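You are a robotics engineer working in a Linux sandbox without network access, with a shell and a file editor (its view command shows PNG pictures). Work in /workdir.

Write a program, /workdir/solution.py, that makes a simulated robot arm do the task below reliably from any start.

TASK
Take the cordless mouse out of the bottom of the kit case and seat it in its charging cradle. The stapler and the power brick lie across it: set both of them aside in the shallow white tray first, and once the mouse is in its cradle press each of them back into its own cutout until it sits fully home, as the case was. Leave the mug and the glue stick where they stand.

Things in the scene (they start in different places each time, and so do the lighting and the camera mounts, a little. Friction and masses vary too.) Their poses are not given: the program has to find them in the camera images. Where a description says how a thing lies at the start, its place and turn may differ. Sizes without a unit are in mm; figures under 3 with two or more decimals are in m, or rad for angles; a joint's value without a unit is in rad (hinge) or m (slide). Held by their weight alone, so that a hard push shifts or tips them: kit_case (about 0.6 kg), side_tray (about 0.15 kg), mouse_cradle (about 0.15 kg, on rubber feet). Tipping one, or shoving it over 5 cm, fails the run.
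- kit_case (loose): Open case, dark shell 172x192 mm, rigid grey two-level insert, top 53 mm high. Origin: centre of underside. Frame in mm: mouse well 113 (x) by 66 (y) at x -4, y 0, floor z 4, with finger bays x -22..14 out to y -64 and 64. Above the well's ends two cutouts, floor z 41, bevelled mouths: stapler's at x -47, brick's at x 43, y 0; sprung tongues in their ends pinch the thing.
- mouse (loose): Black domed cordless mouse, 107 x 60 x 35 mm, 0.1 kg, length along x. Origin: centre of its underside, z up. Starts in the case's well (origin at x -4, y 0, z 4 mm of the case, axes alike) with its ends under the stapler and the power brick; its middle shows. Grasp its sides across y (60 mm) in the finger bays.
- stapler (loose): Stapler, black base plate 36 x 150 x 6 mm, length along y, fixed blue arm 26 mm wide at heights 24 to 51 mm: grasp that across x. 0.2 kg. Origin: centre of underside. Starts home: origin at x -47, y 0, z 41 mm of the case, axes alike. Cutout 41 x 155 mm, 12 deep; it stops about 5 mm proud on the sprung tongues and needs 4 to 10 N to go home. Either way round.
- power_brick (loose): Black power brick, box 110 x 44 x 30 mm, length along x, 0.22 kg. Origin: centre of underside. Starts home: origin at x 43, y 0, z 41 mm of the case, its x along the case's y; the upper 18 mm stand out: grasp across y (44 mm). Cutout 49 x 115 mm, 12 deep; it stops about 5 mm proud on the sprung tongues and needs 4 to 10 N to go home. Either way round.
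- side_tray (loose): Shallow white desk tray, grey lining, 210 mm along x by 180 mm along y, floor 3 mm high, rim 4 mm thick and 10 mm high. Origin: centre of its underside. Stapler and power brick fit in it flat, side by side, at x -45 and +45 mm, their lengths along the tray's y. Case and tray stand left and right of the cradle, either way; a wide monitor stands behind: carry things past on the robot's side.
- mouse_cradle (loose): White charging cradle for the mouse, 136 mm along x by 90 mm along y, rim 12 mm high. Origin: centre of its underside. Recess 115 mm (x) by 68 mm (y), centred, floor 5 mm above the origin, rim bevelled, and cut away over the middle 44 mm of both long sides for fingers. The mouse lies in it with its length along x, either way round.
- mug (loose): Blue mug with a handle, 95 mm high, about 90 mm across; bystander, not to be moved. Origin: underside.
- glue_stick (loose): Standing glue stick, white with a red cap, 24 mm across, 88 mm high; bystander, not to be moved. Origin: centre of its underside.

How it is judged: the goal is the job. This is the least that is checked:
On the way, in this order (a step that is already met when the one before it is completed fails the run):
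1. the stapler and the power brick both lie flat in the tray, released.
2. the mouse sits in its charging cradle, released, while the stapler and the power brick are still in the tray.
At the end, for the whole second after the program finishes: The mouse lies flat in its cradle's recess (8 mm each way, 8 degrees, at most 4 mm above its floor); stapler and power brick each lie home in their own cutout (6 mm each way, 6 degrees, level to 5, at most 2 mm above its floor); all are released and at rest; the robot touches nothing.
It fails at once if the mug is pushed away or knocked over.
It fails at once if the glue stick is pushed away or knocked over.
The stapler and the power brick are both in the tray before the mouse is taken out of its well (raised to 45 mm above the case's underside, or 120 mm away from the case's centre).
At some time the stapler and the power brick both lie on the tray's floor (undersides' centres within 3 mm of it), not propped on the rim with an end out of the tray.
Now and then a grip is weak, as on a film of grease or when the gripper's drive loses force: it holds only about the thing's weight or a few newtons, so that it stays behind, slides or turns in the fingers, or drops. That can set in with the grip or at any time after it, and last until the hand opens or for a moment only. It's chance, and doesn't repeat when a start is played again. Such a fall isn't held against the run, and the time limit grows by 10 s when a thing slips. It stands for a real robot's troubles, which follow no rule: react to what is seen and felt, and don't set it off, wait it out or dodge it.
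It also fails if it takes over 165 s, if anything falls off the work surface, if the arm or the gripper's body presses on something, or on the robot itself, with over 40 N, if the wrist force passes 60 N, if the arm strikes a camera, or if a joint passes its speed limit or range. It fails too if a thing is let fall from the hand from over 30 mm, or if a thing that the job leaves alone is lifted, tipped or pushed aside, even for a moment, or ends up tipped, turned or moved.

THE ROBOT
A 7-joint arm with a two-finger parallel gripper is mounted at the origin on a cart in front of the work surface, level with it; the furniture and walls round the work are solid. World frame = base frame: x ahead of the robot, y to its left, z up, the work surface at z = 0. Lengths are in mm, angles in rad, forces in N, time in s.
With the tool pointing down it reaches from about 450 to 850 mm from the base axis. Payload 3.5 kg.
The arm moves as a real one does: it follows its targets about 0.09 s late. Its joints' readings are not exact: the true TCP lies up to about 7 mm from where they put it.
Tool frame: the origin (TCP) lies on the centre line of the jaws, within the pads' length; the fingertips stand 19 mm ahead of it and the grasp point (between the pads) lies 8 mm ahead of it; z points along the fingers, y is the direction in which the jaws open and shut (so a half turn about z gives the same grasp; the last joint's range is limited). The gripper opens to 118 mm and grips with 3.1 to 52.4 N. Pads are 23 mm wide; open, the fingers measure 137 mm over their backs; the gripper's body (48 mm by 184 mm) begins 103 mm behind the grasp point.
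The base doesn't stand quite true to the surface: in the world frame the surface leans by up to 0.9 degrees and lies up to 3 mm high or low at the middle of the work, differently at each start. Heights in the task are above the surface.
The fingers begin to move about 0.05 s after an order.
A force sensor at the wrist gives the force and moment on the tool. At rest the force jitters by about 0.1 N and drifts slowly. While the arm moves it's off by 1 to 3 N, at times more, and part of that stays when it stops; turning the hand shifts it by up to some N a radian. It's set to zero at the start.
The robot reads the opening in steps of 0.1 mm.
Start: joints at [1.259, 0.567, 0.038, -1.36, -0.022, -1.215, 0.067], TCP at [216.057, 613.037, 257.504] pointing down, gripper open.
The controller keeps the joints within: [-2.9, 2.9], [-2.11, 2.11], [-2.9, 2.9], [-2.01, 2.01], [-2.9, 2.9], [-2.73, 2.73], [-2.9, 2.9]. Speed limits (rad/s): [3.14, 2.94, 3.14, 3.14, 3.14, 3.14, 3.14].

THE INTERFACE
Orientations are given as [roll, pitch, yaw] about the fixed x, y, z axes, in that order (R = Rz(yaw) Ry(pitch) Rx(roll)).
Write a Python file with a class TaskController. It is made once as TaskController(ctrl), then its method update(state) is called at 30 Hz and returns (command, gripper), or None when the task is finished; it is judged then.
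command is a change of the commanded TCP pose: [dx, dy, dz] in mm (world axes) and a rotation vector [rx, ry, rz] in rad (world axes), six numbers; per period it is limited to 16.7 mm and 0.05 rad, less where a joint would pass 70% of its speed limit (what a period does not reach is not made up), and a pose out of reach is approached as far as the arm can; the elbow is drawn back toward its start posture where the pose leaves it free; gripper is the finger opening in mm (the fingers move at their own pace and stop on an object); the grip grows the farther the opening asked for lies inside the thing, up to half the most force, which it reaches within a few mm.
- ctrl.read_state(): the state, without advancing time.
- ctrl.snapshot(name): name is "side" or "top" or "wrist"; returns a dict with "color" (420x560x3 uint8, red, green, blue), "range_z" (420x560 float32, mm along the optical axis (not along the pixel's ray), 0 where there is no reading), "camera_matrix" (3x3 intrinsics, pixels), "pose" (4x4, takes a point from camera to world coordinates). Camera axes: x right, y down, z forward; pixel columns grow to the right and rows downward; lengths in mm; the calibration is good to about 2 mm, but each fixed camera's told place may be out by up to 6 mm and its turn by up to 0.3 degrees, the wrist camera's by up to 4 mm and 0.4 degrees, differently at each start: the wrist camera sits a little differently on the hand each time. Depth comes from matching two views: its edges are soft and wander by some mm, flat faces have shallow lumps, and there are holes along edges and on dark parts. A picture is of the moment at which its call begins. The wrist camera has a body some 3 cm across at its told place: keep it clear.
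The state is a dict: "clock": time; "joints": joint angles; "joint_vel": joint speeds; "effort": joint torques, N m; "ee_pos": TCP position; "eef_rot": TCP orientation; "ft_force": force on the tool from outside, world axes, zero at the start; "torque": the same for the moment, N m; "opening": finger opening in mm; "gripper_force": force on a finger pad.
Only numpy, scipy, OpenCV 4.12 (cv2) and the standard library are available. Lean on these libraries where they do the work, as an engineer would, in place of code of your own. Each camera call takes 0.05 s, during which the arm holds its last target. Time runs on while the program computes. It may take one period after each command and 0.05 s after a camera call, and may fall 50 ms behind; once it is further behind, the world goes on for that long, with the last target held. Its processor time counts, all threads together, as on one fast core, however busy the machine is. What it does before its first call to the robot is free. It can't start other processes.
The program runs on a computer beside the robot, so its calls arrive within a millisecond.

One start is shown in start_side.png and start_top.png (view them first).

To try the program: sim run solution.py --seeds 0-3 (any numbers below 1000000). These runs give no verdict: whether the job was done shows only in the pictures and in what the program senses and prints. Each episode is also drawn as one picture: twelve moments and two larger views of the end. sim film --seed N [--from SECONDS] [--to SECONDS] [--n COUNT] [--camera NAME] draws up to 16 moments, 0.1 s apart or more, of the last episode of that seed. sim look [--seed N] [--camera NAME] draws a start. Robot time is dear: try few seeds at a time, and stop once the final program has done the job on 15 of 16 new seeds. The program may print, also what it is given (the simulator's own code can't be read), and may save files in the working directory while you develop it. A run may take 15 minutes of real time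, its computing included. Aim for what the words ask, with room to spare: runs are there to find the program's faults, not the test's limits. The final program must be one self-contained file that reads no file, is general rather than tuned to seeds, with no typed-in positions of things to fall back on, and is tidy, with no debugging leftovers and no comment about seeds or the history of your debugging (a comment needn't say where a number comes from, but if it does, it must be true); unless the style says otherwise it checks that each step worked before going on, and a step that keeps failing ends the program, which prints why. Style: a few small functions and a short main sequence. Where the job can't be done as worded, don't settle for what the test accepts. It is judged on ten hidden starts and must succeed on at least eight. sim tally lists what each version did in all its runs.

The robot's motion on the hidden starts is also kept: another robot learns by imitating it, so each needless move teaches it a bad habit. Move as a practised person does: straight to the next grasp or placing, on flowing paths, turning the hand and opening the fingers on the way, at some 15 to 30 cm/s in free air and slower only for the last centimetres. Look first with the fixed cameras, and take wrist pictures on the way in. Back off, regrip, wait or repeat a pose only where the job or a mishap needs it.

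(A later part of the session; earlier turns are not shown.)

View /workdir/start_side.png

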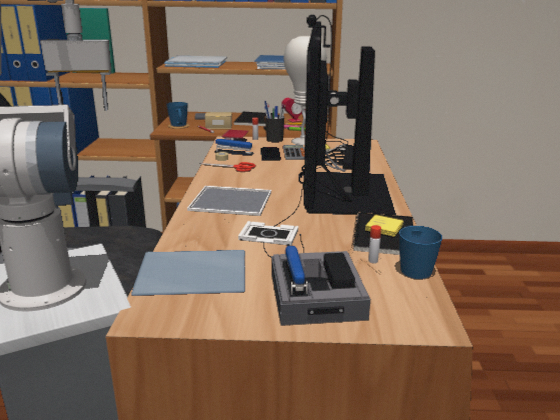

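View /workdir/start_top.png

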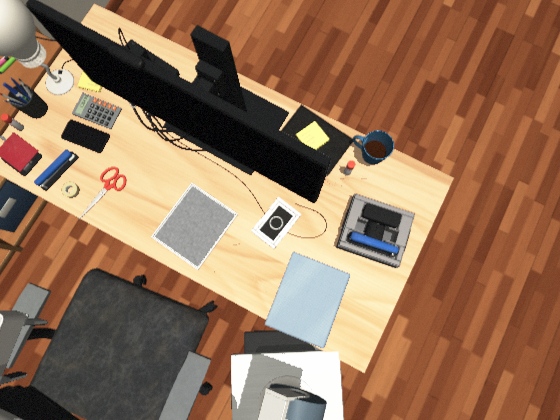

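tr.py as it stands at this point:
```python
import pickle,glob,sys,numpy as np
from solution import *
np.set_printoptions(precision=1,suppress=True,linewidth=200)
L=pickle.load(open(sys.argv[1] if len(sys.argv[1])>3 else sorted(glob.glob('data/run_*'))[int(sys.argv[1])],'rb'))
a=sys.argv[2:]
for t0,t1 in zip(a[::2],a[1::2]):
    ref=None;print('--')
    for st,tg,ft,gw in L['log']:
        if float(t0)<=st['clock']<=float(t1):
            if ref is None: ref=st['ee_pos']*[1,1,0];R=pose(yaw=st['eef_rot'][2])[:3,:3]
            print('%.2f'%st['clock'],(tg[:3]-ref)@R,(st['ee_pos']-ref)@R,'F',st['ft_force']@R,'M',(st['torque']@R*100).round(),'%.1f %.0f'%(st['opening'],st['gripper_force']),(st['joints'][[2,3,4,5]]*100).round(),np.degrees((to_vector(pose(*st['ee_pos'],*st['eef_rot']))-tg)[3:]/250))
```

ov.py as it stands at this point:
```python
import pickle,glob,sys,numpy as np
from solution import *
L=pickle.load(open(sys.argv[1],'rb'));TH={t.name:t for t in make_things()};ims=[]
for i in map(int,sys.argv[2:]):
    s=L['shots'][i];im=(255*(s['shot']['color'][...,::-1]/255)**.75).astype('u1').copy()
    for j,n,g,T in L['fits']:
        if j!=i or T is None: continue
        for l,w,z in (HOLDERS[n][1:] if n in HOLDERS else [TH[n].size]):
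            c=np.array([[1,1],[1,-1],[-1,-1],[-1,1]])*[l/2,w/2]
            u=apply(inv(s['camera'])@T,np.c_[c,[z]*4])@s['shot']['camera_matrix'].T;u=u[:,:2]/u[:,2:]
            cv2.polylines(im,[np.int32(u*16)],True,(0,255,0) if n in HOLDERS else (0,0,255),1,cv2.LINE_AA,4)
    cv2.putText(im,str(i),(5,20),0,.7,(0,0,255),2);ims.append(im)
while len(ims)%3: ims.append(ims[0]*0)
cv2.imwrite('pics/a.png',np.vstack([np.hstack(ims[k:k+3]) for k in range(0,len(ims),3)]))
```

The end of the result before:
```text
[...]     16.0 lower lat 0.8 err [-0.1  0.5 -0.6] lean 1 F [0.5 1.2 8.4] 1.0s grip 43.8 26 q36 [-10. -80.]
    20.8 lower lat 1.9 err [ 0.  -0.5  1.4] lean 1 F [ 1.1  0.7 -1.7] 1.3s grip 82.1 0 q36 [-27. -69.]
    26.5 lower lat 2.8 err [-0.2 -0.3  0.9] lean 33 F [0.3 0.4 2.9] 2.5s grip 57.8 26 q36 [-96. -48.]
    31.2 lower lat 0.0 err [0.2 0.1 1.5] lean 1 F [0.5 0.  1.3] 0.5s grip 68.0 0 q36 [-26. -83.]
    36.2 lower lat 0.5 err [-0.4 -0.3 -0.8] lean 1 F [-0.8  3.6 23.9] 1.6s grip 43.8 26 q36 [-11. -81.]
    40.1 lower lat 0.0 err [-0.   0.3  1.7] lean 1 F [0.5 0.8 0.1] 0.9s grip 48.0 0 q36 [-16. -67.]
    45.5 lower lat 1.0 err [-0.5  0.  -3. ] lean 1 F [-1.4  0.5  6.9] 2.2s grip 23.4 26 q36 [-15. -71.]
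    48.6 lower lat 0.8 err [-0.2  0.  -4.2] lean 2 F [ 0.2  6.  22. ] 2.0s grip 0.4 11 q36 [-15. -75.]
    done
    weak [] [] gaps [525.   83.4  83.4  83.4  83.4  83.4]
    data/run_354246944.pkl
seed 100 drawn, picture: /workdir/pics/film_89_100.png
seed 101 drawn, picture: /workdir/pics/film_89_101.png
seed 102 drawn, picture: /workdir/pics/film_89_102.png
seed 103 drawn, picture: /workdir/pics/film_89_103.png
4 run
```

```bash
cd /workdir && grep -A22 '^seed 101' runs.txt | tail -20;  grep -A45 '^seed 103' runs.txt | tail -12; python3 tr.py data/run_336337886.pkl 5.7 7.0;  python3 tr.py data/run_354246944.pkl 43.6 45.6; python3 ov.py data/run_336337886.pkl 1 2 3 4 5 6
```

View /workdir/pics/a.png

```text
    stapler: it caught on the tray
    7.3 #2 tray d=[ 0.6 -0.  -0.1 -0. ] stapler hand [ 2.9 -0.  -5.1 -0.  -0.1  0. ]
    8.8 lower lat 0.2 err [ 0.1 -0.  -0. ] lean 1 F [2.  0.  9.4] 1.1s grip 23.3 26 q36 [-23. -57.]
    9.4 #3 tray d=[-0.2  0.1 -0.1 -0. ] stapler seat [-0.6  0.1 -0.   0.  -0.   0.4]
    9.4 GRASP power brick -> tray [-0.  0.  0.] 44
    11.5 #4 case d=[-1.8 -3.4 -0.5  0.7] power brick seat [-0.4 -0.2 -0.  -0.2 -0.  -0.2]
    12.4 lower lat 0.0 err [-0.2  0.1  1.7] lean 1 F [ 0.5 -0.7 -1.4] 0.6s grip 68.0 0 q36 [-23. -74.]
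    15.0 #5 tray d=[ 0.4 -0.2  0.1 -0.1] power brick hand [ 1.9  0.   0.5 -0.  -0.3 -0. ]
    16.0 lower lat 0.0 err [-0.4 -0.5  3.3] lean 1 F [ 1.   2.9 23.3] 0.5s grip 43.8 26 q36 [-19. -68.]
    16.5 #6 tray d=[ 0.4  0.2 -0.1  0.3] power brick seat [-0.7 -0.3  0.   0.1 -0.1 -0. ]
    16.5 GRASP mouse -> cradle [-0.  0.  0.] 58
    19.2 #7 case d=[-2.1 -0.1 -0.3 -0.2] mouse seat [ 0.9 -0.3  0.   0.   0.   1. ]
    20.8 lower lat 1.8 err [-0.  -0.4  1.7] lean 1 F [ 0.4 -0.1  0.2] 1.3s grip 82.1 0 q36 [-38. -65.]
    22.4 #8 cradle d=[-4.9  1.9 -2.4 -1.4] mouse hand [1.1 0.  0.5 0.  0.2 0. ]
    22.9 #9 cradle d=[ 0.3 -0.8 -0.2  1.1] mouse hand [-0.  -0.   0.1  0.  -0.1  0. ]
--
seed 101 drawn, picture: /workdir/pics/film_89_101.png
seed 102 drawn, picture: /workdir/pics/film_89_102.png
seed 103 drawn, picture: /workdir/pics/film_89_103.png
4 run
    46.1 #17 case d=[-0.1 -0.1 -0.1 -0.2] stapler seat [-0.4  0.1  2.1  0.   2.  -0.2]
    46.1 GRASP stapler -> case [-0.  0.  0.] 24
    48.6 lower lat 0.8 err [-0.2  0.  -4.2] lean 2 F [ 0.2  6.  22. ] 2.0s grip 0.4 11 q36 [-15. -75.]
    49.0 #18 case d=[0.8 0.7 0.2 0.1] stapler seat [-1.   0.  -0.4  0.   0.1 -0.1]
    done
    weak [] [] gaps [525.   83.4  83.4  83.4  83.4  83.4]
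    data/run_354246944.pkl
seed 100 drawn, picture: /workdir/pics/film_89_100.png
seed 101 drawn, picture: /workdir/pics/film_89_101.png
seed 102 drawn, picture: /workdir/pics/film_89_102.png
seed 103 drawn, picture: /workdir/pics/film_89_103.png
4 run
--
5.72 [-23.7 -16.  129.7] [  0.    0.  133.2] F [ 2.3  0.9 -2.2] M [0. 2. 2.] 23.4 26 [ -30. -194.   21.  -71.] [-0.2  0.2  0.4]
5.75 [-29.8 -19.4 129.7] [ -8.6  -4.4 133.4] F [ 2.4 -0.3 -3.3] M [-2. 11.  2.] 23.4 26 [ -30. -193.   21.  -72.] [-0.2  0.2  0.2]
5.78 [-35.4 -22.5 129.7] [-16.7  -8.6 133.5] F [-0.1 -0.2 -2. ] M [-2.  9.  1.] 23.4 26 [ -30. -193.   21.  -72.] [-0.2  0.2  0.1]
5.82 [-40.4 -25.2 129.8] [-24.  -12.4 133.5] F [ 0.8  0.  -3. ] M [-2. 10.  1.] 23.4 26 [ -30. -192.   21.  -72.] [-0.2  0.2  0. ]
5.85 [-44.7 -27.6 129.8] [-30.6 -15.9 133.5] F [ 0.6 -0.7 -3.3] M [-3. 10.  3.] 23.4 26 [ -30. -191.   21.  -73.] [-0.2  0.3 -0. ]
5.88 [-48.4 -29.6 129.8] [-36.5 -19.1 133.5] F [-0.8 -1.3 -2.3] M [-3.  8.  1.] 23.4 26 [ -30. -191.   21.  -73.] [-0.2  0.3 -0.1]
5.92 [-52.3 -31.4 129. ] [-41.8 -21.9 133.4] F [-0.9 -0.4 -1.8] M [-3.  7.  2.] 23.4 26 [ -30. -190.   21.  -73.] [-0.2  0.2 -0.3]
6.00 [-55.5 -32.7 127.7] [-51.3 -27.1 133.3] F [-1.6  0.  -2.5] M [-5. 16.  2.] 23.4 26 [ -29. -189.   21.  -74.] [-0.2  0.2 -0.7]
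6.03 [-58.8 -33.9 125.3] [-53.  -28.2 133. ] F [ 0.7  1.1 -1.7] M [1. 2. 2.] 23.4 26 [ -29. -189.   21.  -74.] [-0.1  0.2 -0.9]
6.07 [-61.6 -34.9 121.9] [-54.4 -29.3 132.3] F [ 0.5  0.2 -1.5] M [-4.  2.  1.] 23.4 26 [ -29. -189.   21.  -74.] [-0.1  0.2 -1. ]
6.10 [-64.2 -35.7 118. ] [-56.  -30.  131.1] F [ 0.2  0.8 -1.2] M [-7. -4.  1.] 23.4 26 [ -29. -189.   21.  -74.] [-0.   0.1 -1. ]
6.13 [-66.1 -36.4 113.5] [-57.9 -30.2 129. ] F [ 0.4  0.4 -0.6] M [ 6. -4.  1.] 23.4 26 [ -28. -188.   21.  -74.] [ 0.2  0.  -0.9]
6.17 [-68. -37. 109.] [-60.2 -31.1 126.4] F [ 0.4  1.9 -1.2] M [ 9. -1.  1.] 23.4 26 [ -28. -188.   21.  -73.] [ 0.3  0.  -0.8]
6.20 [-69.3 -37.5 104.3] [-62.6 -33.  123.2] F [-0.1  1.2 -2.1] M [2. 4. 3.] 23.4 26 [ -28. -188.   21.  -73.] [ 0.2  0.  -0.7]
6.23 [-70.6 -37.9  99.5] [-64.8 -35.2 119.7] F [-0.5  0.6 -2.3] M [1. 3. 1.] 23.4 26 [ -27. -188.   21.  -72.] [ 0.   0.  -0.6]
6.27 [-71.4 -38.2  94.6] [-66.6 -37.5 115.7] F [ 1.7  1.1 -1.3] M [-9.  5.  1.] 23.4 26 [ -27. -188.   21.  -71.] [-0.1  0.  -0.4]
6.30 [-72.1 -38.4  89.6] [-68.1 -39.1 111.1] F [ 2.3 -0.5 -1.2] M [-12.   5.   1.] 23.4 26 [ -26. -189.   22.  -70.] [-0.2  0.  -0.3]
6.33 [-72.9 -38.7  84.7] [-69.4 -39.8 105.9] F [ 0.7 -0.2 -1.2] M [-6.  4.  2.] 23.4 26 [ -26. -189.   22.  -68.] [-0.2  0.  -0.3]
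6.37 [-73.7 -38.9  79.8] [-70.4 -39.8 100.7] F [ 0.6  0.7 -1. ] M [ 3. 10.  4.] 23.4 25 [ -26. -189.   22.  -67.] [-0.2  0.  -0.3]
6.40 [-74.3 -39.2  75.6] [-71.4 -39.8  95.5] F [-0.7 -0.3 -2.3] M [-0. 11.  1.] 23.4 23 [ -25. -190.   22.  -66.] [-0.1  0.  -0.2]
6.43 [-74.9 -39.4  72. ] [-72.  -39.9  90.4] F [-0.6 -1.3 -3.4] M [ 4. -5.  2.] 23.3 26 [ -25. -190.   23.  -65.] [-0.1  0.  -0.2]
6.47 [-75.3 -39.5  69.3] [-72.7 -40.   85.4] F [ 0.2 -2.1 -3.5] M [2. 1. 1.] 23.3 26 [ -25. -190.   23.  -64.] [-0.1  0.  -0.1]
6.50 [-75.3 -39.5  65.5] [-73.4 -40.2  80.8] F [-0.3 -0.2 -3.2] M [-2.  3.  3.] 23.3 26 [ -24. -190.   23.  -63.] [-0.   0.  -0.1]
6.53 [-75.4 -39.5  61.5] [-74.  -40.2  76.5] F [ 0.3  0.  -2.5] M [-1.  1.  2.] 23.3 26 [ -24. -191.   23.  -62.] [-0.  0. -0.]
6.57 [-75.4 -39.5  58.2] [-74.4 -40.1  72.7] F [-0.5  0.  -2.5] M [1. 4. 2.] 23.3 26 [ -24. -191.   24.  -62.] [-0.  0.  0.]
6.60 [-75.4 -39.5  55.7] [-74.7 -40.1  68.9] F [-1.2  0.  -2.6] M [ 0.  2. -0.] 23.3 26 [ -23. -191.   24.  -61.] [-0.  0.  0.]
6.63 [-75.4 -39.5  53.7] [-74.8 -40.   65.2] F [-1.1  0.5 -2.8] M [-2.  1.  2.] 23.3 26 [ -23. -191.   24.  -60.] [-0.  0.  0.]
6.67 [-75.4 -39.5  52.3] [-74.8 -39.7  61.7] F [-0.3 -0.  -2.6] M [-1.  2.  2.] 23.3 26 [ -23. -192.   24.  -59.] [-0.  0.  0.]
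6.70 [-75.4 -39.5  51.1] [-74.8 -39.3  58.5] F [ 0.9  0.3 -2.4] M [1. 2. 2.] 23.3 26 [ -23. -192.   25.  -58.] [0. 0. 0.]
6.73 [-75.4 -39.5  50.3] [-74.8 -39.   55.9] F [-0.   0.7 -2.3] M [2. 0. 1.] 23.3 26 [ -23. -192.   25.  -58.] [ 0.1 -0.   0. ]
6.77 [-75.4 -39.5  49.6] [-74.9 -38.7  53.9] F [ 1.   0.6 -3. ] M [2. 2. 2.] 23.3 26 [ -22. -192.   25.  -58.] [ 0.1 -0.   0. ]
6.80 [-75.4 -39.5  49.1] [-74.9 -38.6  52.5] F [ 0.4  0.4 -2.7] M [2. 3. 2.] 23.3 26 [ -22. -192.   25.  -57.] [ 0.1 -0.   0. ]
6.83 [-75.4 -39.5  52. ] [-75.  -38.4  51.7] F [ 2.8  6.6 22.6] M [110. -52.   6.] 23.3 26 [ -22. -192.   25.  -57.] [ 0.2 -0.   0. ]
6.87 [-75.4 -39.5  53.1] [-75.  -38.   51.3] F [ 3.6  9.7 26. ] M [174. -80.   3.] 23.3 26 [ -22. -192.   25.  -57.] [ 0.2 -0.   0. ]
6.90 [-75.4 -39.5  55.3] [-75.  -38.   51.3] F [ 2.5  7.8 23.9] M [146. -60.   3.] 23.3 26 [ -22. -192.   25.  -57.] [ 0.2 -0.  -0. ]
6.93 [-75.4 -39.5  58.6] [-75.  -38.1  51.3] F [ 2.4  7.2 21.6] M [137. -54.   2.] 23.3 26 [ -22. -192.   25.  -57.] [ 0.2 -0.  -0. ]
6.97 [-75.4 -39.5  63.1] [-75.  -38.3  51.5] F [-0.1 -0.  -1.5] M [ 3. 10.  1.] 23.3 26 [ -22. -192.   25.  -57.] [ 0.2 -0.  -0. ]
7.00 [-75.4 -39.5  67.9] [-74.8 -38.4  52.2] F [ 0.5 -0.3 -3.1] M [-11.   1.   2.] 23.3 26 [ -22. -192.   25.  -57.] [ 0.1 -0.1 -0. ]
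--
43.61 [ -1.9   1.1 102.4] [  0.    0.  106.9] F [-0.4 -0.9 -2.1] M [-1.  2. -0.] 23.4 26 [ -18. -177.   13.  -76.] [-0.1 -0.1 -0. ]
43.64 [ -1.9   1.1 102. ] [ -0.4   0.6 105.6] F [ 0.3 -0.6 -3.1] M [2. 0. 2.] 23.4 26 [ -18. -177.   13.  -76.] [-0.1 -0.   0. ]
43.67 [ -1.9   1.1 100.7] [ -0.7   1.3 104.6] F [ 0.4 -0.1 -2.7] M [3. 2. 0.] 23.4 26 [ -18. -177.   13.  -76.] [-0.  0.  0.]
43.71 [-1.9  1.1 99.6] [ -0.6   1.7 103.9] F [ 0.2  0.2 -1.8] M [ 3.  1. -1.] 23.4 26 [ -18. -177.   13.  -76.] [0.  0.1 0. ]
43.74 [-1.9  1.1 99.4] [ -0.4   2.  103.4] F [ 0.7 -0.  -1.8] M [ 4. -3.  0.] 23.4 26 [ -18. -177.   13.  -75.] [0.  0.1 0.1]
43.77 [-1.9  1.1 99.3] [ -0.4   2.1 102.7] F [ 0.4 -0.4 -2.3] M [ 1. -2.  0.] 23.4 26 [ -18. -177.   13.  -75.] [0.  0.  0.1]
43.81 [-1.9  1.1 99.2] [ -0.5   2.2 101.9] F [ 0.1 -0.4 -3. ] M [ 1. -1. -1.] 23.4 26 [ -18. -178.   13.  -75.] [0.  0.  0.1]
43.84 [-1.9  1.1 99. ] [ -0.8   2.3 101.2] F [ 0.1  0.2 -2.2] M [ 2. -2. -0.] 23.4 26 [ -17. -178.   13.  -75.] [0.  0.  0.1]
43.88 [-1.9  1.1 98.1] [ -1.2   2.2 100.7] F [ 0.1  0.5 -2.6] M [ 4. -1.  1.] 23.4 26 [ -17. -178.   13.  -75.] [0. 0. 0.]
43.91 [-1.9  1.1 97.3] [ -1.6   2.1 100.4] F [-0.  -0.  -2.2] M [3. 1. 0.] 23.4 26 [ -17. -178.   13.  -75.] [0.  0.1 0. ]
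43.94 [-1.9  1.1 96.5] [ -1.9   1.7 100.2] F [ 0.5  0.3 -1.8] M [3. 1. 0.] 23.4 26 [ -17. -178.   13.  -75.] [ 0.  0. -0.]
43.98 [-1.9  1.1 95.2] [-2.1  1.4 99.7] F [-0.2  0.1 -2.5] M [2. 1. 0.] 23.4 26 [ -17. -178.   13.  -75.] [ 0.   0.  -0.1]
44.01 [-1.9  1.1 93.5] [-2.2  1.1 99.1] F [ 0.3  0.1 -2.1] M [ 1. -1.  0.] 23.4 26 [ -17. -178.   13.  -74.] [-0.   0.  -0.1]
44.04 [-1.9  1.1 91.9] [-2.3  1.  98.2] F [ 0.5  0.  -2. ] M [ 1. -1.  0.] 23.4 26 [ -17. -178.   13.  -74.] [-0.  -0.  -0.1]
44.08 [-1.9  1.1 90.7] [-2.4  0.8 97.1] F [ 0.3 -0.6 -1.7] M [ 0. -0.  0.] 23.4 26 [ -17. -178.   13.  -74.] [-0.  -0.  -0.1]
44.11 [-1.9  1.1 89.8] [-2.4  0.8 95.6] F [ 0.8  0.  -2.6] M [ 1. -2.  1.] 23.4 26 [ -17. -178.   13.  -74.] [-0.  -0.  -0.1]
44.14 [-1.9  1.1 89.1] [-2.5  0.9 94. ] F [ 0.9 -0.4 -2.9] M [ 1. -2.  1.] 23.4 26 [ -17. -178.   13.  -73.] [ 0.   0.  -0.1]
44.17 [-1.9  1.1 88.5] [-2.6  1.1 92.5] F [ 0.7 -0.5 -3.2] M [ 3. -2.  1.] 23.4 26 [ -17. -178.   13.  -73.] [ 0.   0.  -0.1]
44.21 [-1.9  1.1 88.1] [-2.5  1.1 91.2] F [ 1.7 -0.2 -1.3] M [  1. -27.   1.] 23.4 26 [ -16. -179.   13.  -73.] [ 0.1  0.  -0.1]
44.24 [-1.9  1.1 87.8] [-2.3  1.1 90.2] F [ 1.3  0.1 -1.9] M [ -0. -28.   2.] 23.4 26 [ -16. -179.   13.  -73.] [ 0.   0.  -0.1]
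44.27 [-1.9  1.1 87.5] [-2.1  1.2 89.4] F [ 1.4 -0.2 -1.5] M [ -0. -29.   2.] 23.4 26 [ -16. -179.   13.  -72.] [ 0.   0.  -0.1]
44.31 [-1.9  1.1 87.4] [-2.   1.2 88.9] F [ 1.6 -0.4 -1.7] M [ -0. -30.   1.] 23.4 26 [ -16. -179.   13.  -72.] [ 0.  0. -0.]
44.34 [-1.9  1.1 87.2] [-1.9  1.2 88.6] F [ 1.4 -0.4 -0.7] M [  4. -30.   1.] 23.4 26 [ -16. -179.   13.  -72.] [ 0.  0. -0.]
44.38 [-1.9  1.1 87. ] [-2.   1.1 88.5] F [1.1 0.5 2. ] M [ 15. -27.   1.] 23.4 26 [ -16. -179.   13.  -72.] [ 0.  0. -0.]
44.41 [-1.9  1.1 86.9] [-2.   1.1 88.4] F [1.  0.5 2.8] M [ 18. -27.   1.] 23.4 26 [ -16. -179.   12.  -72.] [ 0.  0. -0.]
44.44 [-1.9  1.1 86.7] [-2.   1.1 88.3] F [0.7 0.8 3.4] M [ 19. -29.  -0.] 23.4 26 [ -16. -179.   12.  -72.] [ 0.  0. -0.]
44.48 [-1.9  1.1 86.5] [-2.1  1.  88.2] F [0.9 0.7 3.3] M [ 16. -27.  -0.] 23.4 26 [ -16. -179.   12.  -72.] [ 0.  0. -0.]
44.51 [-1.9  1.1 86.4] [-2.1  1.  88.1] F [1.2 0.9 3. ] M [ 15. -27.   0.] 23.4 26 [ -16. -179.   12.  -72.] [-0.  0. -0.]
44.54 [-1.9  1.1 86.2] [-2.1  1.  88. ] F [1.1 0.8 3.9] M [ 15. -27.   0.] 23.4 26 [ -16. -179.   12.  -72.] [-0. -0. -0.]
44.58 [-1.9  1.1 86. ] [-2.1  1.  87.9] F [1.2 0.8 3.3] M [ 13. -26.  -0.] 23.4 26 [ -16. -179.   12.  -72.] [-0. -0. -0.]
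44.61 [-1.9  1.1 85.9] [-2.2  1.  87.7] F [0.9 0.9 3.3] M [ 15. -16.  -1.] 23.4 26 [ -16. -179.   12.  -72.] [-0. -0. -0.]
44.64 [-1.9  1.1 85.7] [-2.3  1.  87.6] F [0.5 0.8 3.4] M [ 14. -11.   0.] 23.4 26 [ -16. -179.   12.  -72.] [-0.  0. -0.]
44.67 [-1.9  1.1 85.5] [-2.4  1.  87.5] F [0.9 0.7 3.5] M [ 14. -14.   0.] 23.4 26 [ -16. -179.   12.  -72.] [-0.  0. -0.]
44.71 [-1.9  1.1 85.4] [-2.4  1.  87.4] F [0.7 1.1 4. ] M [ 17. -12.   2.] 23.4 26 [ -16. -179.   12.  -72.] [-0.  0. -0.]
44.74 [-1.9  1.1 85.2] [-2.4  0.9 87.3] F [0.7 1.3 4.3] M [18. -9.  3.] 23.4 26 [ -16. -179.   12.  -72.] [-0.  0. -0.]
44.77 [-1.9  1.1 85. ] [-2.5  0.9 87.1] F [-0.2  0.8  3.3] M [14.  3.  1.] 23.4 26 [ -16. -179.   12.  -72.] [-0.  0. -0.]
44.81 [-1.9  1.1 84.9] [-2.6  1.  86.8] F [-0.1  0.8  3.5] M [11.  6.  1.] 23.4 26 [ -15. -179.   12.  -72.] [-0.  0. -0.]
44.84 [-1.9  1.1 84.7] [-2.7  1.  86.5] F [-0.3  0.4  3.3] M [10.  8.  1.] 23.4 26 [ -15. -179.   12.  -72.] [-0.  0. -0.]
44.88 [-1.9  1.1 84.5] [-2.8  1.  86.2] F [-0.5  0.5  3.9] M [10. 11.  1.] 23.4 26 [ -15. -179.   12.  -71.] [ 0.  0. -0.]
44.91 [-1.9  1.1 84.4] [-2.8  1.  85.9] F [-0.4  0.4  3.8] M [ 8. 13.  1.] 23.4 26 [ -15. -179.   12.  -71.] [ 0.   0.1 -0. ]
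44.94 [-1.9  1.1 84.2] [-2.8  1.  85.7] F [-0.5  0.2  3.8] M [ 7. 14.  1.] 23.4 26 [ -15. -179.   12.  -71.] [ 0.   0.1 -0. ]
44.98 [-1.9  1.1 84. ] [-2.8  1.  85.5] F [-0.5  0.2  3.5] M [ 8. 17.  1.] 23.4 26 [ -15. -179.   12.  -71.] [ 0.   0.1 -0. ]
45.01 [-1.9  1.1 83.9] [-2.8  1.  85.3] F [-0.7  0.5  3.4] M [ 7. 20.  1.] 23.4 26 [ -15. -179.   12.  -71.] [ 0.   0.1 -0. ]
45.04 [-1.9  1.1 83.7] [-2.8  1.  85.2] F [-0.8  0.6  3.1] M [ 8. 22.  1.] 23.4 26 [ -15. -179.   12.  -71.] [ 0.   0.1 -0. ]
45.08 [-1.9  1.1 83.5] [-2.8  1.  85. ] F [-0.7  0.7  3.6] M [ 8. 20.  0.] 23.4 26 [ -15. -179.   12.  -71.] [ 0.   0.1 -0. ]
45.11 [-1.9  1.1 83.4] [-2.7  1.  84.9] F [-0.6  0.5  3.8] M [ 8. 22.  2.] 23.4 26 [ -15. -179.   12.  -71.] [ 0.   0.1 -0. ]
45.14 [-1.9  1.1 83.2] [-2.7  1.1 84.7] F [-1.1  0.5  3.5] M [ 6. 23.  1.] 23.4 26 [ -15. -179.   12.  -71.] [ 0.  0. -0.]
45.17 [-1.9  1.1 83. ] [-2.7  1.1 84.6] F [-1.   0.5  3.6] M [ 6. 25.  1.] 23.4 26 [ -15. -179.   12.  -71.] [ 0.  0. -0.]
45.21 [-1.9  1.1 82.9] [-2.6  1.1 84.4] F [-1.4  0.3  3.8] M [ 5. 25.  1.] 23.4 26 [ -15. -179.   12.  -71.] [ 0.  0. -0.]
45.24 [-1.9  1.1 82.7] [-2.6  1.1 84.2] F [-1.6  0.5  4. ] M [ 5. 25.  1.] 23.4 26 [ -15. -179.   12.  -71.] [ 0.  0. -0.]
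45.27 [-1.9  1.1 82.5] [-2.6  1.1 84. ] F [-1.2  0.6  4. ] M [ 6. 25.  1.] 23.4 26 [ -15. -179.   11.  -71.] [ 0.  0. -0.]
45.31 [-1.9  1.1 82.4] [-2.6  1.1 83.9] F [-1.2  0.5  3.8] M [ 5. 24.  1.] 23.4 26 [ -15. -179.   11.  -71.] [ 0.  0. -0.]
45.34 [-1.9  1.1 82.2] [-2.5  1.1 83.7] F [-1.2  0.4  3.6] M [ 6. 26.  1.] 23.4 26 [ -15. -179.   11.  -71.] [ 0.  0. -0.]
45.38 [-1.9  1.1 82. ] [-2.5  1.1 83.5] F [-1.1  0.5  3.7] M [ 6. 25.  0.] 23.4 26 [ -15. -179.   11.  -71.] [ 0.  0. -0.]
45.41 [-1.9  1.1 81.9] [-2.5  1.1 83.4] F [-1.3  0.5  4. ] M [ 7. 25.  0.] 23.4 26 [ -15. -180.   11.  -71.] [ 0.  0. -0.]
45.44 [-1.9  1.1 81.7] [-2.5  1.1 83.2] F [-1.4  0.4  4. ] M [ 7. 24. -0.] 23.4 26 [ -15. -180.   11.  -71.] [ 0.  0. -0.]
45.48 [-1.9  1.1 81.5] [-2.4  1.2 83. ] F [-1.1  0.8  3.9] M [ 8. 24.  0.] 23.4 26 [ -15. -180.   11.  -71.] [ 0.  0. -0.]
45.51 [-1.9  1.1 81.4] [-2.4  1.2 82.9] F [-1.2  0.7  3.4] M [ 8. 24. -0.] 23.4 26 [ -15. -180.   11.  -71.] [ 0.  0. -0.]
45.54 [-1.9  1.1 83.2] [-2.4  1.2 82.7] F [-1.1  0.7  3.7] M [10. 24.  1.] 23.4 26 [ -14. -180.   11.  -71.] [ 0.  0. -0.]
45.58 [-1.9  1.1 83.2] [-2.4  1.2 82.5] F [-0.8  0.7  3.8] M [ 8. 21.  1.] 23.4 26 [ -14. -180.   11.  -71.] [ 0.  0. -0.]
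```

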